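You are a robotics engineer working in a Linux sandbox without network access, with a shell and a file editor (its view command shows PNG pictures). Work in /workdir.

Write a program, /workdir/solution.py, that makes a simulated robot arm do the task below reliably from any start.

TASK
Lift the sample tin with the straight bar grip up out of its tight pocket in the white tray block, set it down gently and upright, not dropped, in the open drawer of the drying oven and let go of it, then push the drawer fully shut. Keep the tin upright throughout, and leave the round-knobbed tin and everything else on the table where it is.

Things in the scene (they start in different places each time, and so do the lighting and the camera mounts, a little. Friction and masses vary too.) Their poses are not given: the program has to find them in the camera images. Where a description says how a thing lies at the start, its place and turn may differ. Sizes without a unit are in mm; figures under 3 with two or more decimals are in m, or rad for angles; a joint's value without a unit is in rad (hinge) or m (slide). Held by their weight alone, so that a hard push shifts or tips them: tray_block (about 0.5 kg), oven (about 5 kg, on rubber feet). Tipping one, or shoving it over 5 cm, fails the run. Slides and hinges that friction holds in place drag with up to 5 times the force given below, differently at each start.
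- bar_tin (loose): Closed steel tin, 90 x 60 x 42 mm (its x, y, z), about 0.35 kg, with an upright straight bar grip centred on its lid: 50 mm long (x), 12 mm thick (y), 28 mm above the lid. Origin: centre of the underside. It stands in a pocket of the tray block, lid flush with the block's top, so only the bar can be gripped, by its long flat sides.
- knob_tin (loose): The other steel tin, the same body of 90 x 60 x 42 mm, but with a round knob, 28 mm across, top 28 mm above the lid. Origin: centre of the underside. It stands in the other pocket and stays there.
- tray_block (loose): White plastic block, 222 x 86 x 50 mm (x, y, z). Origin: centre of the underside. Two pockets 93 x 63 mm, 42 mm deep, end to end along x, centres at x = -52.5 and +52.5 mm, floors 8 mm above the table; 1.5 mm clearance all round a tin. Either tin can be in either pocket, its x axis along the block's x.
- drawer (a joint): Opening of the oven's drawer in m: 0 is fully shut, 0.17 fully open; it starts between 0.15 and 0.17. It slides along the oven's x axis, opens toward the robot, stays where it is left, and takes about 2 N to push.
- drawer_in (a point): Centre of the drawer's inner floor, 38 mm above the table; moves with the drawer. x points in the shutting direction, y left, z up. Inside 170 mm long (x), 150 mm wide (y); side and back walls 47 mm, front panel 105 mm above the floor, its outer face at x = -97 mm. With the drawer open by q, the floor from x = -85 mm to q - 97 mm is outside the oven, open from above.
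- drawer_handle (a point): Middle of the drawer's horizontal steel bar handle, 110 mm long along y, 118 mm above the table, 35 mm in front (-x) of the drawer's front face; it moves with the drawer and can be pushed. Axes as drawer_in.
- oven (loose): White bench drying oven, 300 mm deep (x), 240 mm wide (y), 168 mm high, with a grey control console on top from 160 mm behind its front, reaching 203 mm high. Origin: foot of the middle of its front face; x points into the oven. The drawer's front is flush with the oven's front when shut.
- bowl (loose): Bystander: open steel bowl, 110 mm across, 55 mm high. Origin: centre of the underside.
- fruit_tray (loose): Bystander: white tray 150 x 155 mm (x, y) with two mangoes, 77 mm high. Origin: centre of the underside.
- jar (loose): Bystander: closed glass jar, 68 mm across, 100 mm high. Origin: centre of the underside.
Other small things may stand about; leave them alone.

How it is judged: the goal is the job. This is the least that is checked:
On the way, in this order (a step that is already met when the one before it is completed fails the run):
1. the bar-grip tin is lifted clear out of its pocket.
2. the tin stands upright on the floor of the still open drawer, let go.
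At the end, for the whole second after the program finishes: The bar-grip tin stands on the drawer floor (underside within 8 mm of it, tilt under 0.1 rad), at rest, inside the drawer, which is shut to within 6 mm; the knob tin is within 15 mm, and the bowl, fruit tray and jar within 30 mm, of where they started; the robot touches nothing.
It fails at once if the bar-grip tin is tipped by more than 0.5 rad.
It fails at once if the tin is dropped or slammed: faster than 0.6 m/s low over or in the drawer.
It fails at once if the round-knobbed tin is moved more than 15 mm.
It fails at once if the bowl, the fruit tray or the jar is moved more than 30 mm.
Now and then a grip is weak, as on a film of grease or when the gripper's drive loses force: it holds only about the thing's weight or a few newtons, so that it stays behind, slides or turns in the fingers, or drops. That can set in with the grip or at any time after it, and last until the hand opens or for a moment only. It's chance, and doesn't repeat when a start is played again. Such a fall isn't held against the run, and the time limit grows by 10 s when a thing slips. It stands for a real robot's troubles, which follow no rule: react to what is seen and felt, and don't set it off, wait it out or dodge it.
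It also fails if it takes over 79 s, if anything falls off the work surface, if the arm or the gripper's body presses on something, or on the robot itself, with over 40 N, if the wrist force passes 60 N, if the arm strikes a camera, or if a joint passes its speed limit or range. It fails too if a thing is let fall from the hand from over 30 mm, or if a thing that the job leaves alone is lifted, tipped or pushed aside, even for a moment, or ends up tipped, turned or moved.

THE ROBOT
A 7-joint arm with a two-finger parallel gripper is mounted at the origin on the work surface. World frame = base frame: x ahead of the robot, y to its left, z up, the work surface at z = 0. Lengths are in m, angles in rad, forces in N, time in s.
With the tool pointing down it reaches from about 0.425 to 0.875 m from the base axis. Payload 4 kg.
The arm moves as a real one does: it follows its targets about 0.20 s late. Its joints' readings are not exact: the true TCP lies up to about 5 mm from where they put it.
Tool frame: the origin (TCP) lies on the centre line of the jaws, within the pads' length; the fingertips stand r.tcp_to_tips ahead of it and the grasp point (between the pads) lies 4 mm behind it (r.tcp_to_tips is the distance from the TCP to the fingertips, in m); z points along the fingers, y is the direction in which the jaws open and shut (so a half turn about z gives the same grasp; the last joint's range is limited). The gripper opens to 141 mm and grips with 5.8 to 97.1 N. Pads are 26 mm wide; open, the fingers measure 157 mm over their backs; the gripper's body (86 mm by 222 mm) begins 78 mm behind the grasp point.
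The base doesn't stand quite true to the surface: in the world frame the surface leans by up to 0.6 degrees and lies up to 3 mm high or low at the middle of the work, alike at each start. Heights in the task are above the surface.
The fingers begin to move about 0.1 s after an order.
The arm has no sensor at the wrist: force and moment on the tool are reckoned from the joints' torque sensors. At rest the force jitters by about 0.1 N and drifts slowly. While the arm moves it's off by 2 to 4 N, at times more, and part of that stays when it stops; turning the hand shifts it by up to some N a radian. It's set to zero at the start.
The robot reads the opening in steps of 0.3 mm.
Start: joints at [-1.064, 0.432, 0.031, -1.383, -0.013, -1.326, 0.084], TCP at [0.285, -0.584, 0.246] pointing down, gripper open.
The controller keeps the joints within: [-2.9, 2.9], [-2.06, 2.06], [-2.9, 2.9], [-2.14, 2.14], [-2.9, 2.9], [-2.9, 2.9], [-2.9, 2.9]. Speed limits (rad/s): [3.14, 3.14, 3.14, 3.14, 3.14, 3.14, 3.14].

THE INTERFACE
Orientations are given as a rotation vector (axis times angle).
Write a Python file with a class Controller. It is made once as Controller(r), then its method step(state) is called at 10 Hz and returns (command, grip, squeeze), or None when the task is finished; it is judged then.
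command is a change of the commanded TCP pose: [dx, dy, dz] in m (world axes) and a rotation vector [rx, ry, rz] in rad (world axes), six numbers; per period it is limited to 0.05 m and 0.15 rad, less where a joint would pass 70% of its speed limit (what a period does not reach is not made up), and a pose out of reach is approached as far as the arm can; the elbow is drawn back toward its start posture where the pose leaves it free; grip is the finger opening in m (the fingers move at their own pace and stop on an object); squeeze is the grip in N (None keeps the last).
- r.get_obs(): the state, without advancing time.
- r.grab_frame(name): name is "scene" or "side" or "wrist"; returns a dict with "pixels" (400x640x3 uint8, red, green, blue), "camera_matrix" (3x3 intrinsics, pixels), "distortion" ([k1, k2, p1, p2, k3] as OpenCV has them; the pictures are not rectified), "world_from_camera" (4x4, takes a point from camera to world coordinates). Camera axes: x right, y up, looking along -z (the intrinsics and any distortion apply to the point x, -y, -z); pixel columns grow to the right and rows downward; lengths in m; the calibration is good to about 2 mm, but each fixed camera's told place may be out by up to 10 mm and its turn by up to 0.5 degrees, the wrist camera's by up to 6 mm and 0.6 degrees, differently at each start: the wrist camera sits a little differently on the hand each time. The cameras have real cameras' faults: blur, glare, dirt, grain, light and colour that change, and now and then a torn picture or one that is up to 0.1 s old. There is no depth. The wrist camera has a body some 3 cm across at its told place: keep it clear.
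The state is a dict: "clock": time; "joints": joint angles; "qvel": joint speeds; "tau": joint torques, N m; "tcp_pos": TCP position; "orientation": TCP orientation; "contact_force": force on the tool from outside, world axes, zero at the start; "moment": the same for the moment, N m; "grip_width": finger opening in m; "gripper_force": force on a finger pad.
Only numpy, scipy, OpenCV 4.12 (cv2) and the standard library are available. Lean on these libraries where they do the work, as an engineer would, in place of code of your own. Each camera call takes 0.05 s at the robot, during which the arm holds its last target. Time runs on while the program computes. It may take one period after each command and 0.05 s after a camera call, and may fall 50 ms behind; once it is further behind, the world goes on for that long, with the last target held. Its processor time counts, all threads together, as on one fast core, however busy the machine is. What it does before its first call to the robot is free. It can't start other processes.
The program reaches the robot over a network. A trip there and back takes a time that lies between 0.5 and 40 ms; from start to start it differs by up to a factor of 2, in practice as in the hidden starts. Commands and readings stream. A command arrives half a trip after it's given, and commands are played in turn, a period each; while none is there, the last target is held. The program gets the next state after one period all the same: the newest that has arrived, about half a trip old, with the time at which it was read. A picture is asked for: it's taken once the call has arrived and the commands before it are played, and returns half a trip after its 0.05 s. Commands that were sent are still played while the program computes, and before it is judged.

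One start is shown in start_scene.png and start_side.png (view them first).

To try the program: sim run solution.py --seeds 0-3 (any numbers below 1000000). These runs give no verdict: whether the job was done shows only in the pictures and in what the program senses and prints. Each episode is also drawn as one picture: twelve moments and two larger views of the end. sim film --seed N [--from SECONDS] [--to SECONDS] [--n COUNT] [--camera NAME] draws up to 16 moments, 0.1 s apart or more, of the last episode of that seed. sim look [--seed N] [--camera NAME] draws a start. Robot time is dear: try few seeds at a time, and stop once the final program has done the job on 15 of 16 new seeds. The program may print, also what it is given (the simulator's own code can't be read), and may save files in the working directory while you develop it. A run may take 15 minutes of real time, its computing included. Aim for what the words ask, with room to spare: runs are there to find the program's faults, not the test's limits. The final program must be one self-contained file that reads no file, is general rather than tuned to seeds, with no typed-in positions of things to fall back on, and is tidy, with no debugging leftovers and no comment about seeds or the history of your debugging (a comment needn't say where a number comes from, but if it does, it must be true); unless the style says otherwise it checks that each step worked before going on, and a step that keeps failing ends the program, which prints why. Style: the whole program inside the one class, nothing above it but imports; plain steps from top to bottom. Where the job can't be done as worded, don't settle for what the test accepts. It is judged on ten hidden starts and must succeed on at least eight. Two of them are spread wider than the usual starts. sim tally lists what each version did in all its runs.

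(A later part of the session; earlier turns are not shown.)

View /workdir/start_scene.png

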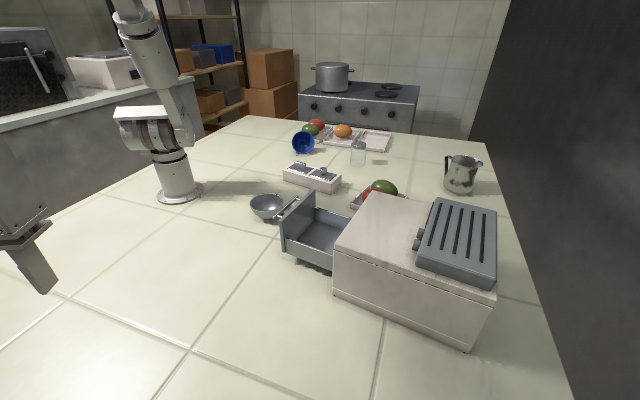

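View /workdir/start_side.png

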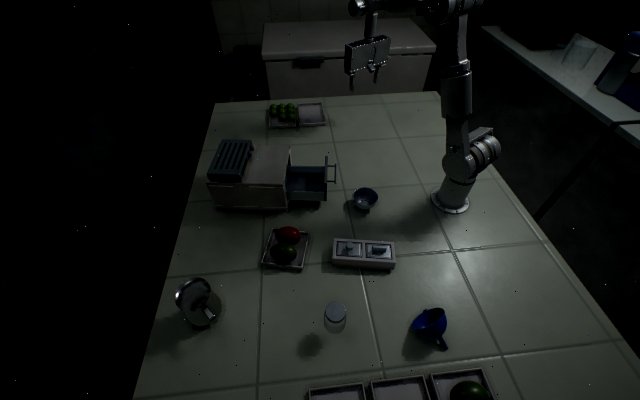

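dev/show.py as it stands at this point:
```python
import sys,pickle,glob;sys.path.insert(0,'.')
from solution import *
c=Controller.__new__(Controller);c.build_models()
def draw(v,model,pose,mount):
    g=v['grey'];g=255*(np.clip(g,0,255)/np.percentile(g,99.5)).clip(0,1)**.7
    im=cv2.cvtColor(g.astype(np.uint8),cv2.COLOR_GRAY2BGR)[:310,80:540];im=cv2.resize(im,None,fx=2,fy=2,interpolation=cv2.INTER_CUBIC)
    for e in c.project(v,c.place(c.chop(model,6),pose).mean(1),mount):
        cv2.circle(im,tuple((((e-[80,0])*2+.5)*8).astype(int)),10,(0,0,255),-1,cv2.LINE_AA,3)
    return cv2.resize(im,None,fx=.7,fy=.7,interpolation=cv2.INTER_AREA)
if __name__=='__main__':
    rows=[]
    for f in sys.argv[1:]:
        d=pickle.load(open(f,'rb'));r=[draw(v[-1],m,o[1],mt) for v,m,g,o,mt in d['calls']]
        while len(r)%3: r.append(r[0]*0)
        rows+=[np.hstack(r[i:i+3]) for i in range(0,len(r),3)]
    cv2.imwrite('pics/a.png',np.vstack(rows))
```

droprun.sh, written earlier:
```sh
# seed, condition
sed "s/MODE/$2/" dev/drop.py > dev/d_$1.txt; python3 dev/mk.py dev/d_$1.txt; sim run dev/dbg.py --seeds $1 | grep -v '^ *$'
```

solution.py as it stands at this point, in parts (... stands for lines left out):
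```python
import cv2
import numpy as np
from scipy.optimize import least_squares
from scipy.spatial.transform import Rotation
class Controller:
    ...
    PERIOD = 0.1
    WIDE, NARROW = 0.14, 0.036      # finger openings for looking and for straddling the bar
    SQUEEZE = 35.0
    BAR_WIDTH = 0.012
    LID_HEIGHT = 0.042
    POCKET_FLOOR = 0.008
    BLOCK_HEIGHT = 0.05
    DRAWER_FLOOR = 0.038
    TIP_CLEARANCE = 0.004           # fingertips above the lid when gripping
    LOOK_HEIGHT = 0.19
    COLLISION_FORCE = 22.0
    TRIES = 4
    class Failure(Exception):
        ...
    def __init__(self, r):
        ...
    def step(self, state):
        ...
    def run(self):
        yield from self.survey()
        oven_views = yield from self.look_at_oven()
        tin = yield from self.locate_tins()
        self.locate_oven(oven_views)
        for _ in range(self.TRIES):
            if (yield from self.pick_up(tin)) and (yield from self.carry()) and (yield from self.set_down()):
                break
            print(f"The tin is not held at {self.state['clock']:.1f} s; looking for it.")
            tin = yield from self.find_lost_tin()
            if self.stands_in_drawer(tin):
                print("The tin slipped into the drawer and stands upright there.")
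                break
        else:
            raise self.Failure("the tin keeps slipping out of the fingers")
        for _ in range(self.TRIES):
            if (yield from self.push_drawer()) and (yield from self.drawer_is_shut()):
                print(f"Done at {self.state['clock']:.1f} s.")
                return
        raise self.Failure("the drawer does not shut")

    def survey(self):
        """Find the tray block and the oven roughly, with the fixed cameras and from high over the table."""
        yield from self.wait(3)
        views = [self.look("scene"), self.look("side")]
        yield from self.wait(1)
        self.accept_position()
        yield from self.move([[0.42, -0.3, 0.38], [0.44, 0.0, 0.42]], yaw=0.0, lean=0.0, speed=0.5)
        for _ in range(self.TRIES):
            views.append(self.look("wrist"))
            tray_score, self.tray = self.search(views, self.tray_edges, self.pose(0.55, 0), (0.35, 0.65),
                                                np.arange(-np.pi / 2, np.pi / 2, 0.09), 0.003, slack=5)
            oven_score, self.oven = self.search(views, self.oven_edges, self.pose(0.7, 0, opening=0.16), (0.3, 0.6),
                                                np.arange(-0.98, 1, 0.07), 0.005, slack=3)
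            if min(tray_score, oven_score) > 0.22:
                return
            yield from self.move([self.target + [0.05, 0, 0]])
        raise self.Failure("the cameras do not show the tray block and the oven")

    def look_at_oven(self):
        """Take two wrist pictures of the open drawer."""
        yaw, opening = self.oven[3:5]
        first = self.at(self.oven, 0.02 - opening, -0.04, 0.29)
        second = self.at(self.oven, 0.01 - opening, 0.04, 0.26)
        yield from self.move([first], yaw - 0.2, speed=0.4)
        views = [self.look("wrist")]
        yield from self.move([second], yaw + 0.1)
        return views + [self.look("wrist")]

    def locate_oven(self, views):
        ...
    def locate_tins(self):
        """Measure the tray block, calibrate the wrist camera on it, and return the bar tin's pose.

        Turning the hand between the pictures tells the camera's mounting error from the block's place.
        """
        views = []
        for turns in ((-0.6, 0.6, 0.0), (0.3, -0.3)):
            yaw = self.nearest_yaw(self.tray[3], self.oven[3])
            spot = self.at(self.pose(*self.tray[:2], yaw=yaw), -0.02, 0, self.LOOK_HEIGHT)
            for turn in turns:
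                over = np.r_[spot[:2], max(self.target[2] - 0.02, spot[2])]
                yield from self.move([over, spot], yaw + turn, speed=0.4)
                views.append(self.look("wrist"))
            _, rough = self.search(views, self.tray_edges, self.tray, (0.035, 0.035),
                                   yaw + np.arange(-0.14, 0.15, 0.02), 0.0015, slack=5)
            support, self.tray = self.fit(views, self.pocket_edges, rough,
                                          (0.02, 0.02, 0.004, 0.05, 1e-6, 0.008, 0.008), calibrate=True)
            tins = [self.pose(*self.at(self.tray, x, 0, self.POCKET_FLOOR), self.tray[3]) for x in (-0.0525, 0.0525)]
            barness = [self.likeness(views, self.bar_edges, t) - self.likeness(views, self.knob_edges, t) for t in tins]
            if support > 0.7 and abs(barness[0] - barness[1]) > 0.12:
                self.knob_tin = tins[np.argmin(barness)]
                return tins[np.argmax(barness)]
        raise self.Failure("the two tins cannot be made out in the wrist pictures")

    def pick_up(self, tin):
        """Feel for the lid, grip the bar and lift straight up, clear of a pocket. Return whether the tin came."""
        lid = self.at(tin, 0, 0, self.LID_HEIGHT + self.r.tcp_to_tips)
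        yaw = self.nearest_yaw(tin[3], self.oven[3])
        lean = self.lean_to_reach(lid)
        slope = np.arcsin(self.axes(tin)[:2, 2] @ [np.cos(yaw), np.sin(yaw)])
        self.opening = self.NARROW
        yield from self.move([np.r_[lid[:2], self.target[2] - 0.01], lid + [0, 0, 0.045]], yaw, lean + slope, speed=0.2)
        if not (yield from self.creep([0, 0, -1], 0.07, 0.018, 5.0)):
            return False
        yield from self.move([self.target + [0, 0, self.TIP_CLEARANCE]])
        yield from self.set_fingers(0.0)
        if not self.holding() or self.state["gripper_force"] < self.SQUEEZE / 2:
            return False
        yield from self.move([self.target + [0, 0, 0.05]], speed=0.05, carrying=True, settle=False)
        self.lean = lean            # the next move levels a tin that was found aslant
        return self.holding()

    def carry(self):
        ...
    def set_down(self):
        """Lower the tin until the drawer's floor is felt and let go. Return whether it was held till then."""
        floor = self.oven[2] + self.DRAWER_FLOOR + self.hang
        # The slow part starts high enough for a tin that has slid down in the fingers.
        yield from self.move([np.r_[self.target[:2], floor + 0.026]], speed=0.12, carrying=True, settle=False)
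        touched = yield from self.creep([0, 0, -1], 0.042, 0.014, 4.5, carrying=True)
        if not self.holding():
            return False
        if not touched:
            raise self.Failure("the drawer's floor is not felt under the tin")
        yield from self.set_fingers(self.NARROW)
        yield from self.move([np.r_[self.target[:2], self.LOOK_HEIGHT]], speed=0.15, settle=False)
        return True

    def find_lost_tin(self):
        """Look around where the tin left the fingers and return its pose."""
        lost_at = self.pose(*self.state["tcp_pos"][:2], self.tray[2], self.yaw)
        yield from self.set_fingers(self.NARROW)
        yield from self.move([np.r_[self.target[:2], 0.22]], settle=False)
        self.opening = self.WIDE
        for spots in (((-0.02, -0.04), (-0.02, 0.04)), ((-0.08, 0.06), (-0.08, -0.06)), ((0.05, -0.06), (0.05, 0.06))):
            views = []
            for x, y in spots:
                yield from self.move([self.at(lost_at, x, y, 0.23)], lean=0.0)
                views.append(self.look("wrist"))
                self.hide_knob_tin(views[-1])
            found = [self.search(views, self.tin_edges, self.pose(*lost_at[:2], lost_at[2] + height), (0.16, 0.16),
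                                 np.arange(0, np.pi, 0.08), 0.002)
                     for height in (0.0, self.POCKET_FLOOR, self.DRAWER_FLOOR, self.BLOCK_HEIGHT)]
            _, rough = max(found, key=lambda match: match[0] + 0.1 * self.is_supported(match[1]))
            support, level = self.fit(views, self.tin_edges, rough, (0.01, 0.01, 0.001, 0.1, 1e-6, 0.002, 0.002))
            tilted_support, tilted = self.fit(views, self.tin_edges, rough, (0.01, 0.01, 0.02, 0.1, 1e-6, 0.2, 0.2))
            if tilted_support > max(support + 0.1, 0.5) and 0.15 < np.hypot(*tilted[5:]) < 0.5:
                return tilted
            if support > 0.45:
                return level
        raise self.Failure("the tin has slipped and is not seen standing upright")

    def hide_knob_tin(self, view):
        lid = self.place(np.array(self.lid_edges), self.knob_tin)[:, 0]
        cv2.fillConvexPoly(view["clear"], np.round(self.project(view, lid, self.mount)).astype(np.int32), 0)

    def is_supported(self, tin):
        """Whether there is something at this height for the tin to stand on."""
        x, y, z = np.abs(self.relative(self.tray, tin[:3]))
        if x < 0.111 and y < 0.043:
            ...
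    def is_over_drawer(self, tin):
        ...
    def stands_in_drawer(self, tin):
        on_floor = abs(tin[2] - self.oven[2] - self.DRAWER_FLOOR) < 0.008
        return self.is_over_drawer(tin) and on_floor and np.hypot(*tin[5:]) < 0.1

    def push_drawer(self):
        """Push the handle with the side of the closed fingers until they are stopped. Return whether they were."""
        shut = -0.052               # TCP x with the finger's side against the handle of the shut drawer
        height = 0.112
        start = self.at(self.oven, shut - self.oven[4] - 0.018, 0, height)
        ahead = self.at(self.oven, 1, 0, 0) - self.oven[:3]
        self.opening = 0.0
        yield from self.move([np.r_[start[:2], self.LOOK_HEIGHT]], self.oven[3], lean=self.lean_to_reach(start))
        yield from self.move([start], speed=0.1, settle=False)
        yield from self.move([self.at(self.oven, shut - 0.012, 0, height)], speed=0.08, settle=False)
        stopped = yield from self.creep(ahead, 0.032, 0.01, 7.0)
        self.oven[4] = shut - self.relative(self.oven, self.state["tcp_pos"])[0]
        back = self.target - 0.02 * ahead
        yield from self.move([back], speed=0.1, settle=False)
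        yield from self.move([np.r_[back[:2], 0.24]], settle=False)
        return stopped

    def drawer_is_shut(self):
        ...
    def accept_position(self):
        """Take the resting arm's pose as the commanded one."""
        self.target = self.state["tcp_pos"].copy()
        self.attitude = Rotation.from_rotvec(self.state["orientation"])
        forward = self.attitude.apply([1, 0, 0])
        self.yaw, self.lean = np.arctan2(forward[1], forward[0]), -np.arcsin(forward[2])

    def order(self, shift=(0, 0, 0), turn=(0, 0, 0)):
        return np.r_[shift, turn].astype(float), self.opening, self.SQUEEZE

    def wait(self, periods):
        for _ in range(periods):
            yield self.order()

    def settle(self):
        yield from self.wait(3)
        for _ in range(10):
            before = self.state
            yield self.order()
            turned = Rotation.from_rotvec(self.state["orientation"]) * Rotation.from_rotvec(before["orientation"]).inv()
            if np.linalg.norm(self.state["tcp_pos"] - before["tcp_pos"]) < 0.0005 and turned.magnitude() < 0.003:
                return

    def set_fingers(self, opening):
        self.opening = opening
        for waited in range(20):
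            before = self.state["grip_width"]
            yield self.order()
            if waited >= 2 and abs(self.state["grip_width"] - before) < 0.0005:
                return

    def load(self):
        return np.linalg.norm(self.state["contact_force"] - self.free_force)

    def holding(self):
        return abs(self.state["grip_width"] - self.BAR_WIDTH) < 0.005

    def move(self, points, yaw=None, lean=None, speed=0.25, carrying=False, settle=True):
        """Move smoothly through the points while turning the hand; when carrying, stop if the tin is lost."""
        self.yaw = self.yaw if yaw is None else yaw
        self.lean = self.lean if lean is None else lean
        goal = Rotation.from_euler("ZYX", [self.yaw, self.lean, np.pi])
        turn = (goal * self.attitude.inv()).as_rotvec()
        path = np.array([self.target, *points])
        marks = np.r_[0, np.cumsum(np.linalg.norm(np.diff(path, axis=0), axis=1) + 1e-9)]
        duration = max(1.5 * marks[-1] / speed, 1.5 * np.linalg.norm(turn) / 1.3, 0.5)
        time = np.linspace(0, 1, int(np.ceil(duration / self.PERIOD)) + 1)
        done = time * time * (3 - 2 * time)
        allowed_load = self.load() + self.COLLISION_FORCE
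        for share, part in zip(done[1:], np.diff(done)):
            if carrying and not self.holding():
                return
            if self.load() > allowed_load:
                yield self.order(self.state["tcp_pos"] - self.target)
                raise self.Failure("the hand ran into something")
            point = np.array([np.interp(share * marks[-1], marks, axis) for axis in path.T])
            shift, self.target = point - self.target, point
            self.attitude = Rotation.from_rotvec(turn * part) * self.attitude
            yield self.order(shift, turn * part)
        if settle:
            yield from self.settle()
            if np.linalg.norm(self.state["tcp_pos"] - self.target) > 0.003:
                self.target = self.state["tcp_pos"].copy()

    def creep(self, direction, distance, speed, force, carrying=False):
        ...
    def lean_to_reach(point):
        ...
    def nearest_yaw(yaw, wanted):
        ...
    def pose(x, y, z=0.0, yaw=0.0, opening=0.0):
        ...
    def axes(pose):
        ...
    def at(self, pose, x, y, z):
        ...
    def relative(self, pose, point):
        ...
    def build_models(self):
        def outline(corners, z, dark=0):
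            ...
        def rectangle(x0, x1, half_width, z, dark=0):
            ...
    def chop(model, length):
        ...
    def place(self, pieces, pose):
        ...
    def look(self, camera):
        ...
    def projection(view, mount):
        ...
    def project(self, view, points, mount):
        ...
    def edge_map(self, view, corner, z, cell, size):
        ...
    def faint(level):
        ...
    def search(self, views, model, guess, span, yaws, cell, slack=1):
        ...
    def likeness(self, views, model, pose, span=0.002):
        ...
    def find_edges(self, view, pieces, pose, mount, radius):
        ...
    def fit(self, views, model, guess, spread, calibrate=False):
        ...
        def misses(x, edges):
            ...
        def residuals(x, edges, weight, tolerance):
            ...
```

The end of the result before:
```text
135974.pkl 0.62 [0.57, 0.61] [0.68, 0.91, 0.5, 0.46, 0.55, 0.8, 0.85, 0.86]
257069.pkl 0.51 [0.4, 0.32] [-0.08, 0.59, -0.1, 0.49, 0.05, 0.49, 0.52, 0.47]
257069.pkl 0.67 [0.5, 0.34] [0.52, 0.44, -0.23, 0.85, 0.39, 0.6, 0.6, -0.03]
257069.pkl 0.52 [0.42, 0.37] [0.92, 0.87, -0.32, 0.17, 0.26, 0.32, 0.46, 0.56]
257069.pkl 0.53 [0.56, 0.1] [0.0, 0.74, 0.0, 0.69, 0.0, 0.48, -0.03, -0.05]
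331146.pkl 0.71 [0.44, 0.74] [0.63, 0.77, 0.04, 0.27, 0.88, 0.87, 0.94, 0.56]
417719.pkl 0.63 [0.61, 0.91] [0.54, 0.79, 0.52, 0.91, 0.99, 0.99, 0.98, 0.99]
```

```bash
cd /workdir; python3 - <<'E'
s=open('solution.py').read()
def rep(a,b):
    global s
    assert s.count(a)==1,a
    s=s.replace(a,b)
rep('''            support, level = self.fit(''','''            level_support, level = self.fit(''')
rep("max(support + 0.1, 0.5)","max(level_support + 0.1, 0.65)")
rep("            if support > 0.45:\n","            if self.likeness(views, self.lid_edges, level) > 0.47 and self.likeness(views, self.bar_edges, level) > 0.25:\n")
rep('''        if not (yield from self.creep([0, 0, -1], 0.07, 0.018, 5.0)):
''','''        down = [0, 0, -1]
        if not ((yield from self.creep(down, 0.04, 0.025, 6.0)) or (yield from self.creep(down, 0.025, 0.006, 4.0))):
''')
rep('''        duration = max(1.5 * marks[-1] / speed, 1.5 * np.linalg.norm(turn) / 1.3, 0.5)
        time = np.linspace(0, 1, int(np.ceil(duration / self.PERIOD)) + 1)
        done = time * time * (3 - 2 * time)
''','''        cruise = max(marks[-1] / speed, np.linalg.norm(turn) / self.TURN_SPEED, self.PERIOD)
        pace = np.convolve(np.ones(int(np.ceil(cruise / self.PERIOD))), np.ones(self.RAMP_PERIODS))
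        parts = pace / pace.sum()
''')
rep("zip(done[1:], np.diff(done))","zip(np.cumsum(parts), parts)")
rep("    TRIES = 4\n","    TURN_SPEED = 1.0\n    RAMP_PERIODS = 5\n    TRIES = 4\n")
rep("lean=0.0, speed=0.5)","lean=0.0, speed=0.35)")
s=s.replace("speed=0.4)","speed=0.3)")
rep("0.042, 0.014, 4.5","0.042, 0.012, 4.5")
rep("speed=0.05, carrying","speed=0.045, carrying")
open('solution.py','w').write(s)
E
cat > dev/tilt.txt <<'E'
    done=False
    def carry(s):
        if not s.done:
            s.done=True
            yield from s.move([s.target+[0.012*np.cos(s.yaw),0.012*np.sin(s.yaw),0]])
            yield from s.set_fingers(0.0165); yield from s.wait(3); yield from s.set_fingers(0.036); return False
        return (yield from super().carry())
E
python3 dev/mk.py dev/tilt.txt; sim run dev/dbg.py --seeds 16 | grep -v '^ *$'; sh dev/droprun.sh 17 'np.linalg.norm((p-s.p0)[:2])>0.09'; python3 dev/show.py $(ls data/run_* | tail -2)
```

View /workdir/pics/a.png

```text
seed 16: ran (46.69 s, 6.88 s of it while the program computed)
  peaks (forces smoothed over 0.04 s; joint_speed as a share of its limit): {'wrist_N': 7.57, 'joint_speed': 0.35}
  printed:
    search 0.56 [ 0.379   0.384   0.     -0.4008]
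    search 0.55 [ 0.625 -0.33   0.    -0.07 ]
    19.4 fit 1.0 [ 0.377   0.3881 -0.0012 -0.3657  0.      0.0009  0.0007] d [ 0.0025 -0.0004 -0.0012] [-0.0003  0.0029  0.0014  0.0033  0.0004 -0.0003] 0.13
       like -0.06   like 0.67   like 0.68   like -0.0219.4 fit 0.95 [ 0.6214 -0.3314 -0.0021 -0.0622  0.1625 -0.0001 -0.0005] d [-0.0016 -0.0014 -0.0009]  0.18
    24.3 creep False 0.04 of 0.04
    26.0 creep True 0.0083 of 0.025
    The tin is not held at 31.5 s; looking for it.
    search 0.46 [ 0.4518  0.3601 -0.0012  1.2   ]
    search 0.44 [0.4758 0.3481 0.0068 1.2   ]
    search 0.38 [0.4298 0.3681 0.0368 2.8   ]
    search 0.36 [0.4298 0.3701 0.0488 2.8   ]
    35.5 fit 0.66 [ 0.4338  0.3679  0.0495  2.7696  0.      0.0006 -0.0004] d [ 0.004  -0.0022  0.0007]  0.14
    35.5 fit 0.65 [ 0.429   0.3599  0.0707  2.7646  0.      0.1559 -0.0636] d [-0.0008 -0.0102  0.0219]  0.15
       like 0.6   like 0.16search 0.47 [ 0.4638  0.3541 -0.0012  1.2   ]
    search 0.45 [0.4138 0.3761 0.0068 2.8   ]
    search 0.34 [0.4438 0.3601 0.0368 1.2   ]
    search 0.31 [0.4598 0.3541 0.0488 1.28  ]
    39.6 fit 0.62 [ 0.4663  0.3536 -0.0011  1.2016 -0.      0.     -0.0002] d [ 0.0025 -0.0005  0.0001]  0.14
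    39.6 fit 0.59 [ 0.4718  0.3641 -0.0006  1.229  -0.     -0.0861 -0.3102] d [0.008  0.01   0.0006]  0.13
       like 0.22search 0.46 [ 0.4698  0.3521 -0.0012  1.2   ]
    search 0.46 [0.4718 0.3501 0.0068 1.2   ]
    search 0.38 [0.4778 0.3481 0.0368 1.2   ]
    search 0.36 [0.4918 0.3401 0.0488 1.2   ]
    44.0 fit 0.69 [ 0.4707  0.3515 -0.0006  1.2026 -0.      0.001  -0.0001] d [ 0.0009 -0.0006  0.0005]  0.13
    44.0 fit 0.64 [ 0.469   0.3489  0.0035  1.2499 -0.      0.0362  0.1123] d [-0.0008 -0.0032  0.0047]  0.13
       like 0.43Stopped at 44.0 s: the tin has slipped and is not seen standing upright
    /workdir/data/run_1799225559090.pkl
seed 16 drawn, picture: /workdir/pics/film_32_16.png
1 run
seed 17: ran (45.02 s, 7.14 s of it while the program computed)
  peaks (forces smoothed over 0.04 s; joint_speed as a share of its limit): {'wrist_N': 8.49, 'joint_speed': 0.32}
  printed:
    search 0.6 [0.523  0.261  0.     0.2292]
    search 0.59 [ 0.625 -0.22   0.    -0.07 ]
    18.2 fit 1.0 [ 0.5205  0.2639 -0.0008  0.1852 -0.      0.0002  0.0029] d [-0.0025 -0.0001 -0.0008] [-0.0005 -0.0025 -0.0001 -0.0017  0.0003  0.0001] 0.11
       like 0.1   like 0.64   like 0.69   like -0.0318.2 fit 0.86 [ 0.6128 -0.2229 -0.0017 -0.0571  0.1514  0.0001  0.0001] d [-0.0042  0.0011 -0.0009]  0.13
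    23.0 creep False 0.04 of 0.04
    24.8 creep True 0.0086 of 0.025
    DROP 29.6417 [-0.0673  0.3947  0.1727] 0.1178542880187367
    The tin is not held at 30.3 s; looking for it.
    search 0.45 [ 0.6087  0.1882 -0.0008  0.16  ]
    search 0.45 [0.6087 0.1842 0.0072 0.16  ]
    search 0.49 [0.5987 0.1842 0.0372 0.16  ]
    search 0.49 [ 0.5947 -0.0118  0.0492  0.08  ]
    34.0 fit 0.44 [0.6083 0.1873 0.0008 0.1701 0.     0.0005 0.    ] d [-0.0004 -0.0009  0.0016]  0.12
    34.0 fit 0.61 [ 0.6057  0.1782  0.0135  0.2036  0.     -0.0315  0.0356] d [-0.003  -0.01    0.0143]  0.12
       like 0.21search 0.44 [ 0.6027  0.1902 -0.0008  0.24  ]
    search 0.44 [0.5827 0.0102 0.0072 3.12  ]
    search 0.47 [0.5947 0.1802 0.0372 0.16  ]
    search 0.48 [0.5907 0.1722 0.0492 0.16  ]
    38.1 fit 0.46 [ 0.6042  0.1909 -0.0017  0.2382  0.      0.0003  0.0003] d [ 0.0016  0.0007 -0.0009]  0.12
    38.1 fit 0.68 [ 0.6025  0.198  -0.0109  0.2011  0.      0.0665 -0.0143] d [-0.0002  0.0078 -0.0102]  0.12
       like 0.2search 0.42 [ 0.6007 -0.0218 -0.0008  0.24  ]
    search 0.43 [ 0.6007 -0.0278  0.0072  0.16  ]
    search 0.41 [ 0.6067 -0.0118  0.0372  0.16  ]
    search 0.4 [0.6207 0.1722 0.0492 0.16  ]
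    42.4 fit 0.56 [ 0.6001 -0.0219 -0.0001  0.2491 -0.      0.0002  0.    ] d [-0.0006 -0.0001  0.0007]  0.13
    42.4 fit 0.56 [ 0.6012 -0.0265  0.0011  0.2409  0.     -0.0651  0.0037] d [ 0.0005 -0.0047  0.0019]  0.13
       like 0.24Stopped at 42.4 s: the tin has slipped and is not seen standing upright
    /workdir/data/run_1799225629911.pkl
seed 17 drawn, picture: /workdir/pics/film_33_17.png
1 run
```

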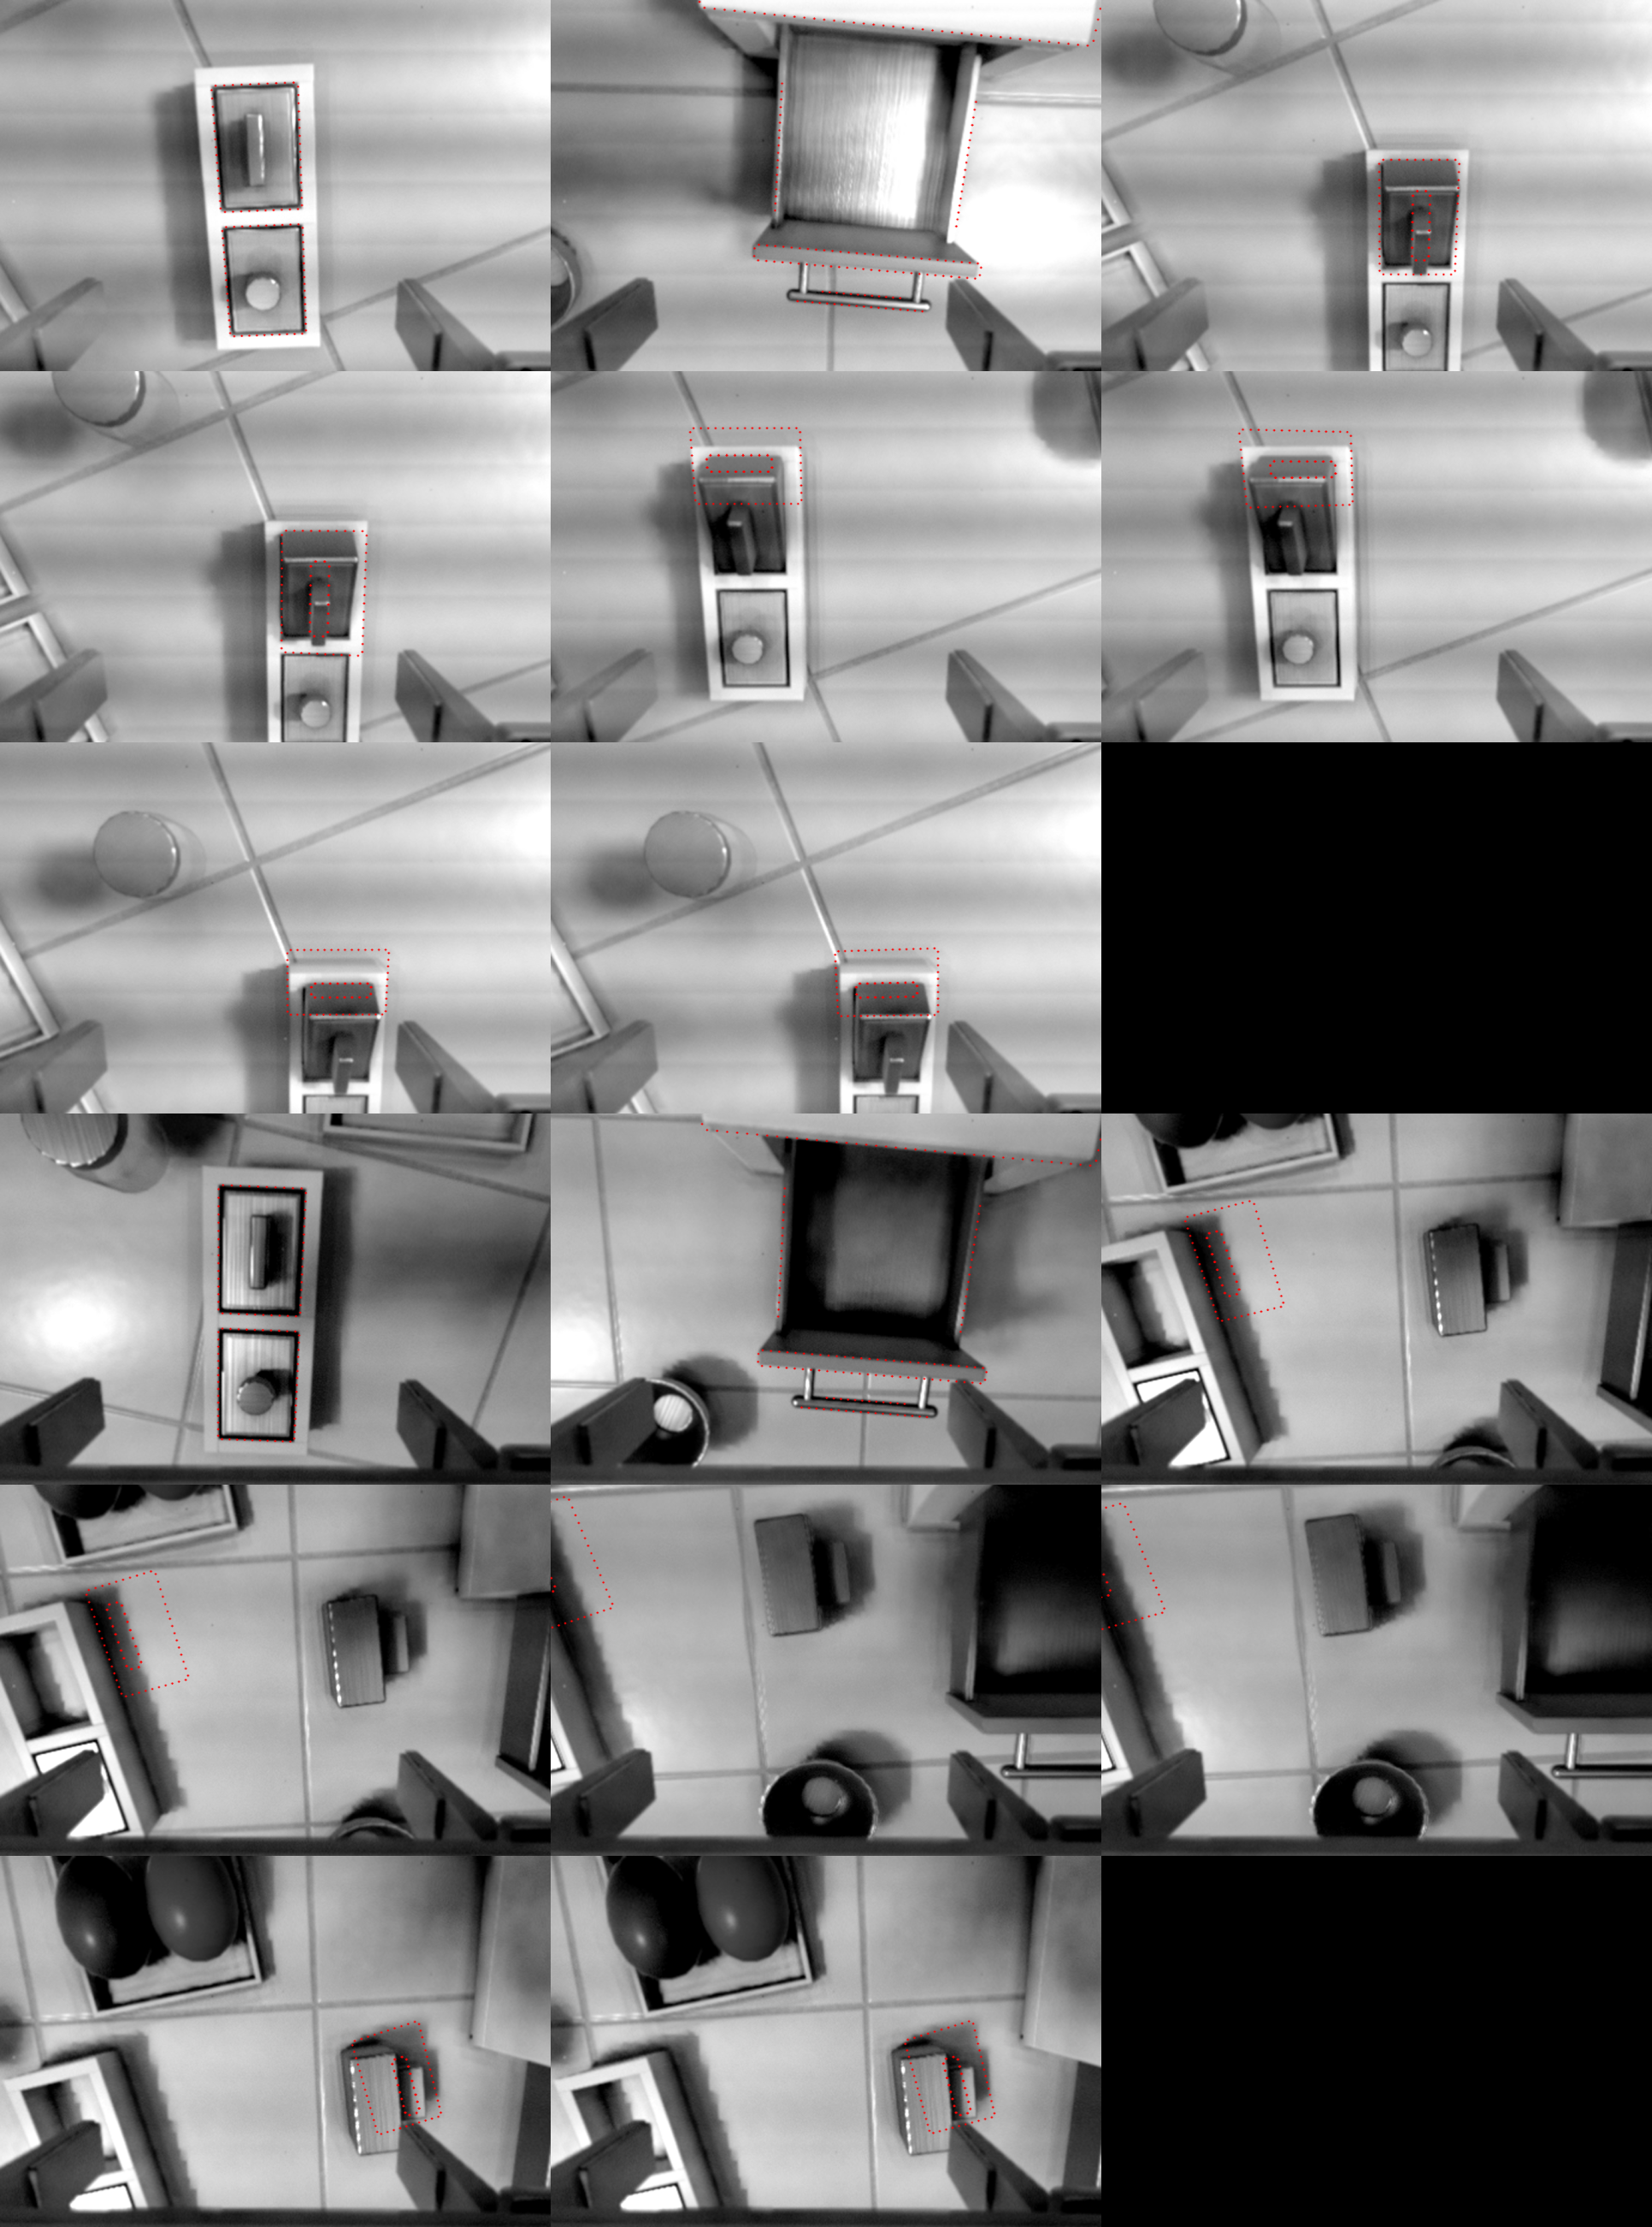

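```bash
cd /workdir; python3 - <<'E'
import re
s=open('solution.py').read()
def rep(a,b):
    global s
    assert s.count(a)==1,a
    s=s.replace(a,b)
a=s.index("            level_support, level = ");b=s.index('        raise self.Failure("the tin has slipped')
s=s[:a]+'''            _, tin = self.fit(views, self.tin_edges, rough, (0.01, 0.01, 0.001, 0.1, 1e-6, 0.002, 0.002))
            if self.likeness(views, self.lid_edges, tin) > 0.47 and self.likeness(views, self.bar_edges, tin) > 0.3:
                return tin
'''+s[b:]
rep('''        lean = self.lean_to_reach(lid)
        slope = np.arcsin(self.axes(tin)[:2, 2] @ [np.cos(yaw), np.sin(yaw)])
''','')
rep("lid + [0, 0, 0.045]], yaw, lean + slope, speed=0.2)","lid + [0, 0, 0.045]], yaw,\n                             self.lean_to_reach(lid), speed=0.2)")
rep("        self.lean = lean            # the next move levels a tin that was found aslant\n","")
rep('''        on_floor = abs(tin[2] - self.oven[2] - self.DRAWER_FLOOR) < 0.008
        return self.is_over_drawer(tin) and on_floor and np.hypot(*tin[5:]) < 0.1
''','''        return self.is_over_drawer(tin) and abs(tin[2] - self.oven[2] - self.DRAWER_FLOOR) < 0.008
''')
rep('''            if np.linalg.norm(self.state["tcp_pos"] - self.target) > 0.003:
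                self.target = self.state["tcp_pos"].copy()
''','''            self.target = self.state["tcp_pos"].copy()
''')
rep('''print(f"Done at {self.state['clock']:.1f} s.")''','''print(f"Done at {self.state['clock']:.1f} s; the drawer's gap reads {1000 * self.oven[4]:.1f} mm.")''')
rep('''        yield from self.set_fingers(self.NARROW)
        yield from self.move([np.r_[self.target[:2], self.LOOK_HEIGHT]]''','''        print(f"Tin set down {1000 * (self.target[2] - floor):+.1f} mm from the expected height.")
        yield from self.set_fingers(self.NARROW)
        yield from self.move([np.r_[self.target[:2], self.LOOK_HEIGHT]]''')
rep("height)], speed=0.08, settle","height)], speed=0.07, settle")
rep('''    def hide_knob_tin(self, view):
''','''    def hide_knob_tin(self, view):
        """Blank out the other tin, so that it is not taken for the lost one."""
''')
rep('''    def load(self):
''','''    def load(self):
        """Force on the hand beyond what was read when it last stood free."""
''')
rep('''    def settle(self):
''','''    def settle(self):
        """Wait until the arm has caught up with its target."""
''')
rep("    TURN_SPEED = 1.0\n    RAMP_PERIODS = 5\n","    TURN_SPEED = 1.0\n    RAMP_PERIODS = 5                # periods taken to speed up and to slow down\n")
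open('solution.py','w').write(s)
E
sed -n 1,300p solution.py; awk 'length>120' solution.py
```

```text
import cv2
import numpy as np
from scipy.optimize import least_squares
from scipy.spatial.transform import Rotation


class Controller:
    """Moves the bar-grip tin from the tray block into the oven's drawer and shuts the drawer.

    Things are found by matching models of their level edges to the pictures.
    A pose is (x, y, z, yaw, drawer opening, roll, pitch) in m and rad.
    A model is a list of edges (x0, y0, x1, y1, z, dark, slides) in mm: `dark` marks an edge that
    is darker on its right, seen from above, and `slides` one that moves with the drawer.
    """

    PERIOD = 0.1
    WIDE, NARROW = 0.14, 0.036      # finger openings for looking and for straddling the bar
    SQUEEZE = 35.0
    BAR_WIDTH = 0.012
    LID_HEIGHT = 0.042
    POCKET_FLOOR = 0.008
    BLOCK_HEIGHT = 0.05
    DRAWER_FLOOR = 0.038
    TIP_CLEARANCE = 0.004           # fingertips above the lid when gripping
    LOOK_HEIGHT = 0.19
    COLLISION_FORCE = 22.0
    TURN_SPEED = 1.0
    RAMP_PERIODS = 5                # periods taken to speed up and to slow down
    TRIES = 4

    class Failure(Exception):
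        """A step cannot be made to work."""

    def __init__(self, r):
        cv2.setNumThreads(1)
        self.r = r
        self.build_models()
        self.mount = np.zeros(6)    # the wrist camera's shift and turn from its told pose
        self.opening = self.WIDE
        self.hang = r.tcp_to_tips + self.TIP_CLEARANCE + self.LID_HEIGHT    # from the TCP to a held tin's underside
        self.state = r.get_obs()
        self.job = self.run()

    def step(self, state):
        self.state = state
        try:
            return next(self.job, None)
        except self.Failure as why:
            print(f"Stopped at {state['clock']:.1f} s: {why}")
            return None

    # ------------------------------------------------------------------ the job

    def run(self):
        yield from self.survey()
        oven_views = yield from self.look_at_oven()
        tin = yield from self.locate_tins()
        self.locate_oven(oven_views)
        for _ in range(self.TRIES):
            if (yield from self.pick_up(tin)) and (yield from self.carry()) and (yield from self.set_down()):
                break
            print(f"The tin is not held at {self.state['clock']:.1f} s; looking for it.")
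            tin = yield from self.find_lost_tin()
            if self.stands_in_drawer(tin):
                print("The tin slipped into the drawer and stands upright there.")
                break
        else:
            raise self.Failure("the tin keeps slipping out of the fingers")
        for _ in range(self.TRIES):
            if (yield from self.push_drawer()) and (yield from self.drawer_is_shut()):
                print(f"Done at {self.state['clock']:.1f} s; the drawer's gap reads {1000 * self.oven[4]:.1f} mm.")
                return
        raise self.Failure("the drawer does not shut")

    def survey(self):
        """Find the tray block and the oven roughly, with the fixed cameras and from high over the table."""
        yield from self.wait(3)
        views = [self.look("scene"), self.look("side")]
        yield from self.wait(1)
        self.accept_position()
        yield from self.move([[0.42, -0.3, 0.38], [0.44, 0.0, 0.42]], yaw=0.0, lean=0.0, speed=0.35)
        for _ in range(self.TRIES):
            views.append(self.look("wrist"))
            tray_score, self.tray = self.search(views, self.tray_edges, self.pose(0.55, 0), (0.35, 0.65),
                                                np.arange(-np.pi / 2, np.pi / 2, 0.09), 0.003, slack=5)
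            oven_score, self.oven = self.search(views, self.oven_edges, self.pose(0.7, 0, opening=0.16), (0.3, 0.6),
                                                np.arange(-0.98, 1, 0.07), 0.005, slack=3)
            if min(tray_score, oven_score) > 0.22:
                return
            yield from self.move([self.target + [0.05, 0, 0]])
        raise self.Failure("the cameras do not show the tray block and the oven")

    def look_at_oven(self):
        """Take two wrist pictures of the open drawer."""
        yaw, opening = self.oven[3:5]
        first = self.at(self.oven, 0.02 - opening, -0.04, 0.29)
        second = self.at(self.oven, 0.01 - opening, 0.04, 0.26)
        yield from self.move([first], yaw - 0.2, speed=0.3)
        views = [self.look("wrist")]
        yield from self.move([second], yaw + 0.1)
        return views + [self.look("wrist")]

    def locate_oven(self, views):
        """Measure the oven and its drawer in the pictures taken before, now that the camera is calibrated."""
        yaws = self.oven[3] + np.arange(-0.12, 0.13, 0.02)
        guesses = [self.pose(*self.oven[:2], self.tray[2], opening=q) for q in np.arange(0.148, 0.174, 0.004)]
        _, rough = max((self.search(views, self.drawer_edges, g, (0.035, 0.035), yaws, 0.002) for g in guesses),
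                       key=lambda found: found[0])
        support, self.oven = self.fit(views, self.drawer_edges, rough, (0.01, 0.01, 0.0006, 0.05, 0.01, 0.002, 0.002))
        if support < 0.35:
            raise self.Failure("the drawer cannot be made out in the wrist pictures")

    def locate_tins(self):
        """Measure the tray block, calibrate the wrist camera on it, and return the bar tin's pose.

        Turning the hand between the pictures tells the camera's mounting error from the block's place.
        """
        views = []
        for turns in ((-0.6, 0.6, 0.0), (0.3, -0.3)):
            yaw = self.nearest_yaw(self.tray[3], self.oven[3])
            spot = self.at(self.pose(*self.tray[:2], yaw=yaw), -0.02, 0, self.LOOK_HEIGHT)
            for turn in turns:
                over = np.r_[spot[:2], max(self.target[2] - 0.02, spot[2])]
                yield from self.move([over, spot], yaw + turn, speed=0.3)
                views.append(self.look("wrist"))
            _, rough = self.search(views, self.tray_edges, self.tray, (0.035, 0.035),
                                   yaw + np.arange(-0.14, 0.15, 0.02), 0.0015, slack=5)
            support, self.tray = self.fit(views, self.pocket_edges, rough,
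                                          (0.02, 0.02, 0.004, 0.05, 1e-6, 0.008, 0.008), calibrate=True)
            tins = [self.pose(*self.at(self.tray, x, 0, self.POCKET_FLOOR), self.tray[3]) for x in (-0.0525, 0.0525)]
            barness = [self.likeness(views, self.bar_edges, t) - self.likeness(views, self.knob_edges, t) for t in tins]
            if support > 0.7 and abs(barness[0] - barness[1]) > 0.12:
                self.knob_tin = tins[np.argmin(barness)]
                return tins[np.argmax(barness)]
        raise self.Failure("the two tins cannot be made out in the wrist pictures")

    def pick_up(self, tin):
        """Feel for the lid, grip the bar and lift straight up, clear of a pocket. Return whether the tin came."""
        lid = self.at(tin, 0, 0, self.LID_HEIGHT + self.r.tcp_to_tips)
        yaw = self.nearest_yaw(tin[3], self.oven[3])
        self.opening = self.NARROW
        yield from self.move([np.r_[lid[:2], self.target[2] - 0.01], lid + [0, 0, 0.045]], yaw,
                             self.lean_to_reach(lid), speed=0.2)
        down = [0, 0, -1]
        if not ((yield from self.creep(down, 0.04, 0.025, 6.0)) or (yield from self.creep(down, 0.025, 0.006, 4.0))):
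            return False
        yield from self.move([self.target + [0, 0, self.TIP_CLEARANCE]])
        yield from self.set_fingers(0.0)
        if not self.holding() or self.state["gripper_force"] < self.SQUEEZE / 2:
            return False
        yield from self.move([self.target + [0, 0, 0.05]], speed=0.045, carrying=True, settle=False)
        return self.holding()

    def carry(self):
        """Bring the tin over the drawer. Return whether it is still held."""
        middle = (0.012 - self.oven[4]) / 2
        side = self.relative(self.oven, self.target)[1]
        # From beside the oven the tin can stay low and pass between the front panel and the oven.
        height = self.hang + (0.115 if abs(side) > 0.175 else 0.195)
        lane = self.at(self.oven, middle, np.clip(side, -0.25, 0.25), height)
        yield from self.move([np.r_[self.target[:2], lane[2]]], speed=0.15, carrying=True, settle=False)
        yield from self.move([lane, self.at(self.oven, middle, 0, height)], self.oven[3], speed=0.2,
                             carrying=True, settle=False)
        return self.holding()

    def set_down(self):
        """Lower the tin until the drawer's floor is felt and let go. Return whether it was held till then."""
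        floor = self.oven[2] + self.DRAWER_FLOOR + self.hang
        # The slow part starts high enough for a tin that has slid down in the fingers.
        yield from self.move([np.r_[self.target[:2], floor + 0.026]], speed=0.12, carrying=True, settle=False)
        touched = yield from self.creep([0, 0, -1], 0.042, 0.012, 4.5, carrying=True)
        if not self.holding():
            return False
        if not touched:
            raise self.Failure("the drawer's floor is not felt under the tin")
        print(f"Tin set down {1000 * (self.target[2] - floor):+.1f} mm from the expected height.")
        yield from self.set_fingers(self.NARROW)
        yield from self.move([np.r_[self.target[:2], self.LOOK_HEIGHT]], speed=0.15, settle=False)
        return True

    def find_lost_tin(self):
        """Look around where the tin left the fingers and return its pose."""
        lost_at = self.pose(*self.state["tcp_pos"][:2], self.tray[2], self.yaw)
        yield from self.set_fingers(self.NARROW)
        yield from self.move([np.r_[self.target[:2], 0.22]], settle=False)
        self.opening = self.WIDE
        for spots in (((-0.02, -0.04), (-0.02, 0.04)), ((-0.08, 0.06), (-0.08, -0.06)), ((0.05, -0.06), (0.05, 0.06))):
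            views = []
            for x, y in spots:
                yield from self.move([self.at(lost_at, x, y, 0.23)], lean=0.0)
                views.append(self.look("wrist"))
                self.hide_knob_tin(views[-1])
            found = [self.search(views, self.tin_edges, self.pose(*lost_at[:2], lost_at[2] + height), (0.16, 0.16),
                                 np.arange(0, np.pi, 0.08), 0.002)
                     for height in (0.0, self.POCKET_FLOOR, self.DRAWER_FLOOR, self.BLOCK_HEIGHT)]
            _, rough = max(found, key=lambda match: match[0] + 0.1 * self.is_supported(match[1]))
            _, tin = self.fit(views, self.tin_edges, rough, (0.01, 0.01, 0.001, 0.1, 1e-6, 0.002, 0.002))
            if self.likeness(views, self.lid_edges, tin) > 0.47 and self.likeness(views, self.bar_edges, tin) > 0.3:
                return tin
        raise self.Failure("the tin has slipped and is not seen standing upright")

    def hide_knob_tin(self, view):
        """Blank out the other tin, so that it is not taken for the lost one."""
        lid = self.place(np.array(self.lid_edges), self.knob_tin)[:, 0]
        cv2.fillConvexPoly(view["clear"], np.round(self.project(view, lid, self.mount)).astype(np.int32), 0)

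    def is_supported(self, tin):
        """Whether there is something at this height for the tin to stand on."""
        x, y, z = np.abs(self.relative(self.tray, tin[:3]))
        if x < 0.111 and y < 0.043:
            in_pocket = np.hypot(x - 0.0525, y) < 0.005 and abs(z - self.POCKET_FLOOR) < 0.004
            return in_pocket or abs(z - self.BLOCK_HEIGHT) < 0.004
        return self.stands_in_drawer(tin) or (z < 0.004 and not self.is_over_drawer(tin))

    def is_over_drawer(self, tin):
        x, y, _ = self.relative(self.oven, tin[:3])
        return 0.012 < x + self.oven[4] < 0.182 and abs(y) < 0.075

    def stands_in_drawer(self, tin):
        return self.is_over_drawer(tin) and abs(tin[2] - self.oven[2] - self.DRAWER_FLOOR) < 0.008

    def push_drawer(self):
        """Push the handle with the side of the closed fingers until they are stopped. Return whether they were."""
        shut = -0.052               # TCP x with the finger's side against the handle of the shut drawer
        height = 0.112
        start = self.at(self.oven, shut - self.oven[4] - 0.018, 0, height)
        ahead = self.at(self.oven, 1, 0, 0) - self.oven[:3]
        self.opening = 0.0
        yield from self.move([np.r_[start[:2], self.LOOK_HEIGHT]], self.oven[3], lean=self.lean_to_reach(start))
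        yield from self.move([start], speed=0.1, settle=False)
        yield from self.move([self.at(self.oven, shut - 0.012, 0, height)], speed=0.07, settle=False)
        stopped = yield from self.creep(ahead, 0.032, 0.01, 7.0)
        self.oven[4] = shut - self.relative(self.oven, self.state["tcp_pos"])[0]
        back = self.target - 0.02 * ahead
        yield from self.move([back], speed=0.1, settle=False)
        yield from self.move([np.r_[back[:2], 0.24]], settle=False)
        return stopped

    def drawer_is_shut(self):
        """Measure what is left of the opening from the handle's distance to the oven's front."""
        self.opening = self.WIDE
        yield from self.move([self.at(self.oven, -0.10, 0, 0.25)], lean=0.0)
        yield from self.set_fingers(self.WIDE)
        views = [self.look("wrist")]
        openings = self.oven[4] + np.arange(-0.012, 0.0125, 0.001)
        scores = np.array([self.likeness(views, self.front_edges, self.pose(*self.oven[:4], q), span=0.005)
                           for q in openings])
        self.oven[4] = openings[scores > scores.max() - 0.05].mean()
        return self.oven[4] < 0.004

    # ------------------------------------------------------------------ moving

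    def accept_position(self):
        """Take the resting arm's pose as the commanded one."""
        self.target = self.state["tcp_pos"].copy()
        self.attitude = Rotation.from_rotvec(self.state["orientation"])
        forward = self.attitude.apply([1, 0, 0])
        self.yaw, self.lean = np.arctan2(forward[1], forward[0]), -np.arcsin(forward[2])

    def order(self, shift=(0, 0, 0), turn=(0, 0, 0)):
        return np.r_[shift, turn].astype(float), self.opening, self.SQUEEZE

    def wait(self, periods):
        for _ in range(periods):
            yield self.order()

    def settle(self):
        """Wait until the arm has caught up with its target."""
        yield from self.wait(3)
        for _ in range(10):
            before = self.state
            yield self.order()
            turned = Rotation.from_rotvec(self.state["orientation"]) * Rotation.from_rotvec(before["orientation"]).inv()
            if np.linalg.norm(self.state["tcp_pos"] - before["tcp_pos"]) < 0.0005 and turned.magnitude() < 0.003:
                return

    def set_fingers(self, opening):
        self.opening = opening
        for waited in range(20):
            before = self.state["grip_width"]
            yield self.order()
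            if waited >= 2 and abs(self.state["grip_width"] - before) < 0.0005:
                return

    def load(self):
        """Force on the hand beyond what was read when it last stood free."""
        return np.linalg.norm(self.state["contact_force"] - self.free_force)

    def holding(self):
        return abs(self.state["grip_width"] - self.BAR_WIDTH) < 0.005

    def move(self, points, yaw=None, lean=None, speed=0.25, carrying=False, settle=True):
        """Move smoothly through the points while turning the hand; when carrying, stop if the tin is lost."""
        self.yaw = self.yaw if yaw is None else yaw
        self.lean = self.lean if lean is None else lean
        goal = Rotation.from_euler("ZYX", [self.yaw, self.lean, np.pi])
        turn = (goal * self.attitude.inv()).as_rotvec()
        path = np.array([self.target, *points])
        marks = np.r_[0, np.cumsum(np.linalg.norm(np.diff(path, axis=0), axis=1) + 1e-9)]
        cruise = max(marks[-1] / speed, np.linalg.norm(turn) / self.TURN_SPEED, self.PERIOD)
```

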